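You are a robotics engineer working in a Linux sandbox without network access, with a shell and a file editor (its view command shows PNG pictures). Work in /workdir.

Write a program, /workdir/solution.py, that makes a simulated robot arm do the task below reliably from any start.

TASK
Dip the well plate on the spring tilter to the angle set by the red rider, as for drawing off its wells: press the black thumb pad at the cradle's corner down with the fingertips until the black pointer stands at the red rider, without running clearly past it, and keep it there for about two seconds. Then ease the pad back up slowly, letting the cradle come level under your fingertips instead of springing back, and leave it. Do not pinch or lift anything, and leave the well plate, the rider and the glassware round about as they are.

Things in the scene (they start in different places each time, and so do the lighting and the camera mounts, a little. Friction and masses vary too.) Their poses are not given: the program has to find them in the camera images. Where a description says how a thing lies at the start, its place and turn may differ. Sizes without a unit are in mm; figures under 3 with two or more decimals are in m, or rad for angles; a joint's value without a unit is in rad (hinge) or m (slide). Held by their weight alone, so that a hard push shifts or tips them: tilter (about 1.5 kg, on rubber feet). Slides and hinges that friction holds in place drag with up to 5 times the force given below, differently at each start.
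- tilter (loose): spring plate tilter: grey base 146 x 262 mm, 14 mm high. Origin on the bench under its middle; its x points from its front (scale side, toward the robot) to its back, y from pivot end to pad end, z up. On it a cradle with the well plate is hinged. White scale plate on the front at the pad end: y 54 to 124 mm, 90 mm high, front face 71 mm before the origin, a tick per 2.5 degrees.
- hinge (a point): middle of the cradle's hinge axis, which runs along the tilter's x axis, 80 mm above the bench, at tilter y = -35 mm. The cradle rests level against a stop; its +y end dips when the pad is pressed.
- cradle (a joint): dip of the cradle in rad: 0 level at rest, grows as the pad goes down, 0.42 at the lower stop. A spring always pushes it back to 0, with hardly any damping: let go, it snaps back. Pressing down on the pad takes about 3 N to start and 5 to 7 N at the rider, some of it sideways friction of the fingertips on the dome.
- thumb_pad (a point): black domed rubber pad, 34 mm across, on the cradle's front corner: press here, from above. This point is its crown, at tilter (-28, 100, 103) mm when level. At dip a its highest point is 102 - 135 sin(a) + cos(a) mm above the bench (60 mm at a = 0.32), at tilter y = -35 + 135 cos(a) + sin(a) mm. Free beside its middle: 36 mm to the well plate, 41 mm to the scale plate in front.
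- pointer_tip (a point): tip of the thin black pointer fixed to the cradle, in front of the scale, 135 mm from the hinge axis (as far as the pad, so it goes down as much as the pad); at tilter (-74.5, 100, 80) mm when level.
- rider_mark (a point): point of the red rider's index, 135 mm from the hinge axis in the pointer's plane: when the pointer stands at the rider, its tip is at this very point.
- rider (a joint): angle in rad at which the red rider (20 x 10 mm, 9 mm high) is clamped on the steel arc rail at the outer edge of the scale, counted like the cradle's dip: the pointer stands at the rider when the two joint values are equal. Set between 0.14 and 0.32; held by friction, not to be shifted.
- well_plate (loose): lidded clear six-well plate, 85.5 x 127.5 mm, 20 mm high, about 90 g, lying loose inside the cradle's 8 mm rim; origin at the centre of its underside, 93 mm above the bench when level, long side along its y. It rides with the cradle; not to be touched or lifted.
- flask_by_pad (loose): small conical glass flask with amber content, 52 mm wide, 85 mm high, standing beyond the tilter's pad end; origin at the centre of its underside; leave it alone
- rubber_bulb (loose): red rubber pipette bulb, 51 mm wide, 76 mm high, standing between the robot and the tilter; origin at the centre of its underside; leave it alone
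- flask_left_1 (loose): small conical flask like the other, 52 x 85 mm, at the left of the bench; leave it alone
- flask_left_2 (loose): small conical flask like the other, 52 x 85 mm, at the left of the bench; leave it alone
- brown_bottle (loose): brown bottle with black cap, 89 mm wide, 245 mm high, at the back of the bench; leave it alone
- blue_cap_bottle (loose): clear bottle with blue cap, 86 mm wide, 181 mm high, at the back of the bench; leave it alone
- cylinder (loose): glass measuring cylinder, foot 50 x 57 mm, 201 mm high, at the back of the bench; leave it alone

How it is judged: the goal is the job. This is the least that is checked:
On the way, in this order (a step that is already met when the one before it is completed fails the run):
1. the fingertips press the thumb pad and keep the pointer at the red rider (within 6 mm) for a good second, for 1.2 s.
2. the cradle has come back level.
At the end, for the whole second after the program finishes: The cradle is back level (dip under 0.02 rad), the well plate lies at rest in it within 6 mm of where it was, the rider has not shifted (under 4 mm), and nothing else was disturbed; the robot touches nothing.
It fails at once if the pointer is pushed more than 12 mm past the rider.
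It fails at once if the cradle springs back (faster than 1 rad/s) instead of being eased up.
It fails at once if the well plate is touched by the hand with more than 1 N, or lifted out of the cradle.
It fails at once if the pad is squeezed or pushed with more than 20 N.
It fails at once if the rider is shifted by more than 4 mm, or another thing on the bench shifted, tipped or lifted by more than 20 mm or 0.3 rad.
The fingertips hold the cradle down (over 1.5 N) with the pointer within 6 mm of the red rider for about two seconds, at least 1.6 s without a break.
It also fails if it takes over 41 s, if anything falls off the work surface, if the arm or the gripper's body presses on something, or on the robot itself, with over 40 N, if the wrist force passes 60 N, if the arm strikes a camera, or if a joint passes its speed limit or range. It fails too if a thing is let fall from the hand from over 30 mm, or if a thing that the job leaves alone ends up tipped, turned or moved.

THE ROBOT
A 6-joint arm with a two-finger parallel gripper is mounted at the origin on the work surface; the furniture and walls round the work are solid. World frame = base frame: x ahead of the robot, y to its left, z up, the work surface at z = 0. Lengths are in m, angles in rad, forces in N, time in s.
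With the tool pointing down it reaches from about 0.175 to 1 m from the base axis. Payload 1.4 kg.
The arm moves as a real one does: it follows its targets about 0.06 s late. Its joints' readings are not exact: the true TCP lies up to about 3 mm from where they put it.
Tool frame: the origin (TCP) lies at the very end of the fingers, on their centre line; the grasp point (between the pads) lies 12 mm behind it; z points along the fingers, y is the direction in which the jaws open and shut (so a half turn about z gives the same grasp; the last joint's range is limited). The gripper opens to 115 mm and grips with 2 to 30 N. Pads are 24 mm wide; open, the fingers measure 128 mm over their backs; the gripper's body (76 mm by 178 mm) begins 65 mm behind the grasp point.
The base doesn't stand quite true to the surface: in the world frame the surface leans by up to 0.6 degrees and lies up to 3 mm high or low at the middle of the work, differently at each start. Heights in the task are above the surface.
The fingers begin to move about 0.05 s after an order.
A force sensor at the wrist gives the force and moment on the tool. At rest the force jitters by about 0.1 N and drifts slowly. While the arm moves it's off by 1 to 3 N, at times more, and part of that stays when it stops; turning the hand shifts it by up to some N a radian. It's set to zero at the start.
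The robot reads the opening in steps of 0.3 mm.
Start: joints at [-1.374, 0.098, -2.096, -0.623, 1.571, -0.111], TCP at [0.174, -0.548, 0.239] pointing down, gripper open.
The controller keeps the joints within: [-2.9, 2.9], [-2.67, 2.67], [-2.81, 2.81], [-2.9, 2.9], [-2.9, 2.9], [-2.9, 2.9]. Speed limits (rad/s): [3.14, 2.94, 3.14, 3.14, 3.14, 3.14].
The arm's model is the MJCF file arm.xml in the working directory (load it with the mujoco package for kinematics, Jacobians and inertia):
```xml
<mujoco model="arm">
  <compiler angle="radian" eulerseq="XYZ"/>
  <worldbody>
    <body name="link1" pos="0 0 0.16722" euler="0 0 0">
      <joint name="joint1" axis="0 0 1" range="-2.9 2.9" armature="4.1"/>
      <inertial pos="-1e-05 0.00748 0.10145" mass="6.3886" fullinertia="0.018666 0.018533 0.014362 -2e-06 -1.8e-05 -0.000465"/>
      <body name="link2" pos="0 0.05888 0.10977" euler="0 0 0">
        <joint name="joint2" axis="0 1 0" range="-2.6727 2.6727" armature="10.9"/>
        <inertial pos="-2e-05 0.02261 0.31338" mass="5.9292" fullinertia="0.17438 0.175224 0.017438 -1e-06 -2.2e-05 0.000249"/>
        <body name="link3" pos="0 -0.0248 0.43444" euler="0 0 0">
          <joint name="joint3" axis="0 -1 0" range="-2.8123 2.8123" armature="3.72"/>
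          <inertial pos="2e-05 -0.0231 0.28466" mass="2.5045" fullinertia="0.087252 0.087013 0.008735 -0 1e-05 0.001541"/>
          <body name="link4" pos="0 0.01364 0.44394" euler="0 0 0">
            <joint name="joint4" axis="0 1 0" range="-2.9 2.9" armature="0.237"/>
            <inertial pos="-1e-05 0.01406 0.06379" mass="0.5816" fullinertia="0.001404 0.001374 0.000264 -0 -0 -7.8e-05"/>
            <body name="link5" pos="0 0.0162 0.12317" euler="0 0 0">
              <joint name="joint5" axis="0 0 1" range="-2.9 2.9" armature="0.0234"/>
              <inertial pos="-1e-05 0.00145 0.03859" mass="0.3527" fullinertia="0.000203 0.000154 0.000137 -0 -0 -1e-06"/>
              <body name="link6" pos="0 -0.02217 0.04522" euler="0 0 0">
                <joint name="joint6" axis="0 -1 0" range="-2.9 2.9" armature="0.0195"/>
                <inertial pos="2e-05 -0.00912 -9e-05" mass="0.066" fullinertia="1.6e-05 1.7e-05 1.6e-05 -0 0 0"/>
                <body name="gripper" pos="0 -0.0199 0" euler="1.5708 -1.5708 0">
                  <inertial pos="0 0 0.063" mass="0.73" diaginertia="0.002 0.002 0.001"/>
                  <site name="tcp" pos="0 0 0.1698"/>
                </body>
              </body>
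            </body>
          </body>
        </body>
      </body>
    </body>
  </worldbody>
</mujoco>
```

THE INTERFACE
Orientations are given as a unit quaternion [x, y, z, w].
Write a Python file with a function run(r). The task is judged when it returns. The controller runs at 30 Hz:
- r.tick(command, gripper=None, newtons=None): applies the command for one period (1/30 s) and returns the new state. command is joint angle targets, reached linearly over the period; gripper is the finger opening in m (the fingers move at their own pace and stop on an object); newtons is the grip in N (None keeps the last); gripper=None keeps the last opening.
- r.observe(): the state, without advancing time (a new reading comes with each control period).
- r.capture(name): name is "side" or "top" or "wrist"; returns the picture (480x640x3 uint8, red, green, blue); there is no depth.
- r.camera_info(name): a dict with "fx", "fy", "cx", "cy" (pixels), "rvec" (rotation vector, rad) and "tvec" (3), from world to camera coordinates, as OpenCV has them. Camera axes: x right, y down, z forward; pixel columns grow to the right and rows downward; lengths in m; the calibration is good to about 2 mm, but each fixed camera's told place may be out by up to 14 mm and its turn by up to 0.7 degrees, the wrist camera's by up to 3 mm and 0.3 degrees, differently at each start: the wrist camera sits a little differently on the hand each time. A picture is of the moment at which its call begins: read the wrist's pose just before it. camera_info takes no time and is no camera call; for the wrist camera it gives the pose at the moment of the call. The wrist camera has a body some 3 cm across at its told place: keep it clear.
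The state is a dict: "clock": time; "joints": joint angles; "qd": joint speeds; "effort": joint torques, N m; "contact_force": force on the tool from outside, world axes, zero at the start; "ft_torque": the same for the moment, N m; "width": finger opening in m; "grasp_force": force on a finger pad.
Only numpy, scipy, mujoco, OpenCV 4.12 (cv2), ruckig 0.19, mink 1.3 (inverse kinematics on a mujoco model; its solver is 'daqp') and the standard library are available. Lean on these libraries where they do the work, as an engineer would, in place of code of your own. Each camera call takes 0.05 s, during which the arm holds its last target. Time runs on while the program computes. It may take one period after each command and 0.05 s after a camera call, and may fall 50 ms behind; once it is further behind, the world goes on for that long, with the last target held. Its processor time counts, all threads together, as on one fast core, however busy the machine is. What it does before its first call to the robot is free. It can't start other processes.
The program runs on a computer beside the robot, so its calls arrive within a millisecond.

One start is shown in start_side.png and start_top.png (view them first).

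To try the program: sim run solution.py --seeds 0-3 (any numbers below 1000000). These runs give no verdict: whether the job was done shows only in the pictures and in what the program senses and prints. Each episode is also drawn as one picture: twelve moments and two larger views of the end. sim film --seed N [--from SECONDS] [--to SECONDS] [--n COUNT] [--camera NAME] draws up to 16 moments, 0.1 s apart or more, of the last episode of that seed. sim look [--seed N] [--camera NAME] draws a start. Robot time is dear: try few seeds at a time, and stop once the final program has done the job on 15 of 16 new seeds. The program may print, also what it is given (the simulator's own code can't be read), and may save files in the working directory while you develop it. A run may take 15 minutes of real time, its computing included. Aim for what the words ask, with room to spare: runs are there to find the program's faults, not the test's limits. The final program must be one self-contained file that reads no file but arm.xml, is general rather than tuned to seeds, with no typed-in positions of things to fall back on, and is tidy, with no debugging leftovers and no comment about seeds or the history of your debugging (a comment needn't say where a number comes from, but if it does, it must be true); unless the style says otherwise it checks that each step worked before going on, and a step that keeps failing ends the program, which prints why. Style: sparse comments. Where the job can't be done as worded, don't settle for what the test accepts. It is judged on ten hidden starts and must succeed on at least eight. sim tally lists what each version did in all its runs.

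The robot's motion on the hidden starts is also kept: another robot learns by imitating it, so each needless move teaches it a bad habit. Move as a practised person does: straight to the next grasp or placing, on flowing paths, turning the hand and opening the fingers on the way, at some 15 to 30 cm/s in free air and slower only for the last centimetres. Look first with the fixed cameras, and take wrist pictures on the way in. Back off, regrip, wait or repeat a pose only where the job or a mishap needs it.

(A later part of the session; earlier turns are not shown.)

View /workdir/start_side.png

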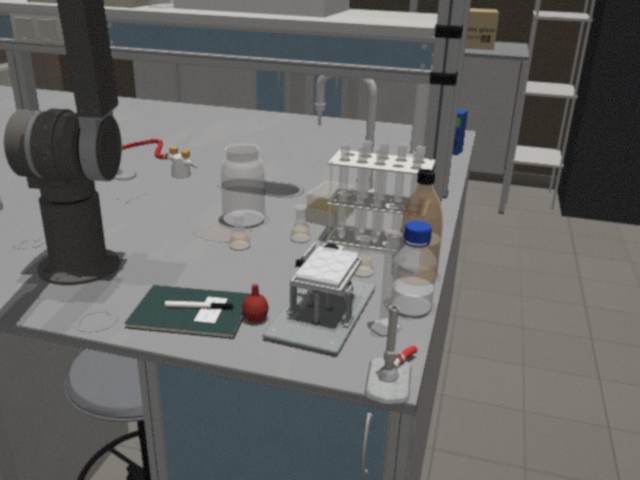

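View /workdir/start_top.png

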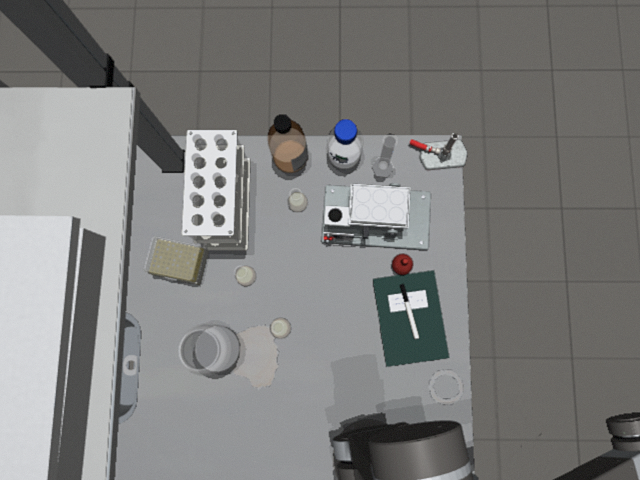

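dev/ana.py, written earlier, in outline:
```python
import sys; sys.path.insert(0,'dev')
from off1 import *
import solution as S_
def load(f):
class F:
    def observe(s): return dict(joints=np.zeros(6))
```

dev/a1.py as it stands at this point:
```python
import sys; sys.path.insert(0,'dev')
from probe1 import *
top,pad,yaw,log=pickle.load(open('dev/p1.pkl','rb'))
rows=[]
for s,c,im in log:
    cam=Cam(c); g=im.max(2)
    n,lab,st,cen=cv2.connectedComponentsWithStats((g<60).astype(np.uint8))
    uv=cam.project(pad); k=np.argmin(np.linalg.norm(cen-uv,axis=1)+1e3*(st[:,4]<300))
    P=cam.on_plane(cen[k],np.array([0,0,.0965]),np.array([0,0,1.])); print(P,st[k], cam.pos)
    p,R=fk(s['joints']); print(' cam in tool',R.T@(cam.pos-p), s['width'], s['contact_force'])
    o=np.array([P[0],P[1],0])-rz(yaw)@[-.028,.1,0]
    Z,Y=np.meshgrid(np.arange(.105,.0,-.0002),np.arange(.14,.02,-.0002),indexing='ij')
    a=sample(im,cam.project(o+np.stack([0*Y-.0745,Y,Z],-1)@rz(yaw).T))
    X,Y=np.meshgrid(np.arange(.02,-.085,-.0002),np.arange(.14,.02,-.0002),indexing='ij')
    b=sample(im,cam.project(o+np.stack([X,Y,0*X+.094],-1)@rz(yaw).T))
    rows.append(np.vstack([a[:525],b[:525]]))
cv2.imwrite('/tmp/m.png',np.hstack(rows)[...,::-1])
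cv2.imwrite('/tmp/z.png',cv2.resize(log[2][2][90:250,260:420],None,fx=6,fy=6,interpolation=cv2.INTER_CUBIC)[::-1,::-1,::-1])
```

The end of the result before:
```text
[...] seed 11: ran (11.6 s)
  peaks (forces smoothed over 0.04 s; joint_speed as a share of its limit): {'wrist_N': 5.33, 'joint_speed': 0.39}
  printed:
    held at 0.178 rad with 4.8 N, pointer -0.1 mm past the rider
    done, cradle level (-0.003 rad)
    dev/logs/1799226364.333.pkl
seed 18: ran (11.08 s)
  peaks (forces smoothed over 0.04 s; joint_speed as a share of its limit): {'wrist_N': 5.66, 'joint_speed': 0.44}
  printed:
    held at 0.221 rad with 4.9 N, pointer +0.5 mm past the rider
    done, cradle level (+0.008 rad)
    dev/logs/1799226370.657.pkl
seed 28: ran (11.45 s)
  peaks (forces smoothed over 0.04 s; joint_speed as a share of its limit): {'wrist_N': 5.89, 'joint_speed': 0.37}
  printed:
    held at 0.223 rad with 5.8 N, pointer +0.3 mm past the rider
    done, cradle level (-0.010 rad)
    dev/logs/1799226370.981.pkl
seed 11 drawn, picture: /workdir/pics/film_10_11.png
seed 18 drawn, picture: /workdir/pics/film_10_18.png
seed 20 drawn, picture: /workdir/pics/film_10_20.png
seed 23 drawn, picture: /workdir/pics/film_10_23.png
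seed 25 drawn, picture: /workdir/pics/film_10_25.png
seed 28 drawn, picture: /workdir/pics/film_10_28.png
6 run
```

```bash
cd /workdir; python dev/ana.py dev/logs/*.pkl; cat > dev/plot.py <<'E'
import sys; sys.path.insert(0,'dev')
from ana import *
tiles=[];z=[]
for f in sys.argv[1:]:
    ticks,pics=load(f); pose,W=replay(pics,False)
    T=np.array([s['clock'] for q,s in ticks]); P=np.array([(H.tcp(s['joints'])[0]-pose(CROWN))@pose.rot for q,s in ticks]); Fo=np.array([s['contact_force'] for q,s in ticks])
    Fo=(Fo-Fo[np.argmax(P[:,2]<.01)])@pose.rot
    im=np.full((300,600,3),255,np.uint8)
    for y in range(0,300,20): cv2.line(im,(0,y),(600,y),(0,0,0) if y==160 else (225,225,225))
    for t in range(3,11): cv2.line(im,((t-3)*80,0),((t-3)*80,300),(225,225,225))
    for y,c in ((Fo[:,0]*20,(0,0,255)),(Fo[:,1]*20,(0,160,0)),(Fo[:,2]*20,(255,0,0)),(P[:,2]*2000,(0,0,0))):
        cv2.polylines(im,[np.stack([(T-3)*80,160-y],1).astype(np.int32)],False,c,1,cv2.LINE_AA)
    tiles.append(im)
    v=V(*W[-2][1:3]); u=v.project(pose(np.array([-.05,.09,.06]))).astype(int)
    z.append(cv2.resize(W[-2][2][u[1]-90:u[1]+110,u[0]-110:u[0]+90],None,fx=3,fy=3,interpolation=cv2.INTER_CUBIC)[::-1,::-1,::-1])
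mos=lambda t:np.vstack([np.hstack((t+[t[0]*0]*2)[i:i+3]) for i in range(0,len(t),3)])
cv2.imwrite('/tmp/p.png',mos(tiles)); cv2.imwrite('/tmp/z.png',mos(z))
E
python dev/plot.py dev/logs/*.pkl
```

View /tmp/m.png

View /tmp/p.png

View /tmp/z.png

```text
dev/logs/1799226355.692.pkl
   True True [0.4677 0.1516 0.0937] 0.046
   True True [0.4669 0.1506 0.0951] 0.056
   coarse [0.464 0.136 0.096] 0.017 res [[-0.15, 0.16], [-0.34, -0.5], [-0.08, 0.35], [0.5, -0.1]]
   2.65 0.14050000000000007 -0.002999999999999947 [ -54.9 -140.3   97.2] [ 2.1 -0.4 -0.9]
   3.07 0.14250000000000007 -0.003999999999999948 [-20.2 -54.7  68.5] [ 2.3 -1.3  1.1]
   4.55 0.14750000000000008 0.07900000000000013 [-1.6  0.3 -9.6] [ 1.3 -0.4  4.3]
   5.1 0.14800000000000008 0.1485000000000002 [ -1.6   0.8 -19.2] [ 2.3 -1.5  4.6]
   6.92 0.14850000000000008 0.14500000000000018 [ -1.8   0.8 -18.7] [ 4.  -1.8  4.4]
   9.1 0.14200000000000007 -0.003999999999999948 [-10.4 -24.4  54.2] [ 1.7 -0.8  0.3]
dev/logs/1799226357.192.pkl
   True True [0.572  0.0138 0.0963] -0.031
   True True [0.5694 0.0118 0.0996] -0.028
   coarse [ 0.568 -0.002  0.096] -0.052 res [[-0.31, 0.17], [-0.32, -0.74], [0.15, 0.53], [0.39, -0.15]]
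   2.38 0.2565000000000002 -0.007499999999999951 [ -79.6 -127.4   96.8] [-2.  -0.6 -0.5]
   2.83 0.2600000000000002 0.000500000000000056 [-25.7 -41.9  67.8] [ 0.9 -0.7  0.3]
   4.82 0.2670000000000002 0.19150000000000023 [ -1.6   0.8 -25.3] [-0.6 -1.9  4.8]
   5.4 0.2675000000000002 0.2695000000000003 [ -1.7   0.2 -35.4] [-0.5 -4.   6. ]
   7.22 0.2670000000000002 0.2695000000000003 [ -1.7   0.2 -35.4] [-0.5 -4.1  5.9]
   10.17 0.2635000000000002 0.0020000000000000573 [-14.4 -20.2  55.6] [-0.6 -1.5  0. ]
dev/logs/1799226357.955.pkl
   True True [0.4744 0.0089 0.0926] 0.345
   True True [0.4731 0.0074 0.0947] 0.354
   coarse [0.458 0.004 0.096] 0.332 res [[-0.27, 0.32], [-0.56, -0.53], [0.13, 0.26], [0.54, -0.14]]
   2.22 0.14350000000000007 -0.010999999999999954 [-109.6  -91.3  103.4] [ 0.4  0.1 -0.1]
   2.63 0.14550000000000007 -0.008499999999999952 [-41.9 -31.6  71.1] [-0.7 -0.5  0. ]
   4.12 0.14400000000000007 0.08650000000000013 [-1.7  0.2 -9.6] [-0.3 -0.   3.6]
   4.63 0.14450000000000007 0.14650000000000019 [ -1.8   0.6 -17.7] [-0.3 -0.3  4.6]
   6.45 0.14450000000000007 0.14300000000000018 [ -1.9   0.7 -17.3] [ 0.7 -1.5  4.3]
   8.57 0.14600000000000007 -0.004999999999999949 [-17.2 -17.2  56.1] [0.1 0.6 0. ]
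dev/logs/1799226364.333.pkl
   True False [0.488  0.0693 0.096 ] 0.227
   True False [0.489  0.0701 0.095 ] 0.227
   coarse [0.472 0.066 0.096] 0.227 res [[-0.11, 0.16], [0.08, -0.13]]
   2.42 0.1620000000000001 -0.026499999999999968 [ -98.8 -112.7  101.1] [ 0.9 -1.   1.4]
   2.87 0.15450000000000008 None [-35.4 -39.1  71.2] [-0.3  0.2 -0.4]
   3.38 0.1600000000000001 None [-10.2 -11.3  42.6] [-0.9  0.7 -0.5]
   5.27 0.1755000000000001 0.08500000000000013 [  0.2   0.7 -15.7] [-0.4  0.8  4.2]
   5.88 0.1770000000000001 0.1725000000000002 [  0.2   0.9 -27.3] [0.7 0.1 4.6]
   7.7 0.1775000000000001 0.1695000000000002 [ -0.    1.  -26.9] [2.1 0.1 4.7]
   10.15 0.1635000000000001 -0.02899999999999997 [-13.2 -20.3  52.9] [-0.4  0.7  0.3]
dev/logs/1799226370.657.pkl
   True True [0.5129 0.024  0.0948] -0.047
   True True [0.5108 0.0223 0.0974] -0.049
   coarse [0.512 0.028 0.096] -0.07 res [[-0.38, -0.11], [-0.08, -0.92], [0.18, 0.79], [0.24, 0.0]]
   2.38 0.20600000000000013 -0.008999999999999952 [ -58.3 -113.4   97.1] [ 2.9 -1.   1.2]
   2.8 0.22050000000000014 0.0025000000000000577 [-21.8 -44.   68.9] [1.7 0.5 1. ]
   4.62 0.22750000000000015 0.1580000000000002 [ -1.6   0.8 -19.7] [2.1 0.6 5. ]
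   5.17 0.22650000000000015 0.23100000000000026 [ -1.7   0.7 -29.3] [ 2.6 -1.4  5.2]
   6.98 0.22600000000000015 0.23000000000000026 [ -1.7   0.7 -29.2] [ 2.5 -1.3  5.1]
   9.63 0.22650000000000015 0.008000000000000063 [-11.3 -22.   55.6] [1.2 0.1 0.2]
dev/logs/1799226370.981.pkl
   True True [0.5494 0.153  0.093 ] -0.081
   True True [0.5485 0.152  0.0946] -0.074
   coarse [0.546 0.168 0.096] -0.07 res [[-0.3, 0.25], [-0.38, -0.51], [0.06, 0.21], [0.52, -0.04]]
   2.85 0.22300000000000014 -0.0044999999999999485 [ -52.7 -118.6   96.7] [-0.2  0.7 -0.5]
   3.3 0.22250000000000014 -0.008499999999999952 [-18.1 -44.8  65.8] [0.4 0.  0.7]
   5.12 0.21750000000000014 0.1655000000000002 [ -1.6   0.7 -20.1] [-0.3 -0.9  4.1]
   5.6 0.21800000000000014 0.22000000000000025 [ -1.9   0.5 -27.4] [ 1.3 -2.4  5.3]
   7.42 0.21750000000000014 0.22000000000000025 [ -1.9   0.5 -27.4] [ 1.4 -2.3  5.4]
   10.0 0.22200000000000014 -0.010499999999999954 [-10.  -25.5  53.4] [-0.7  0.1  0.3]
```

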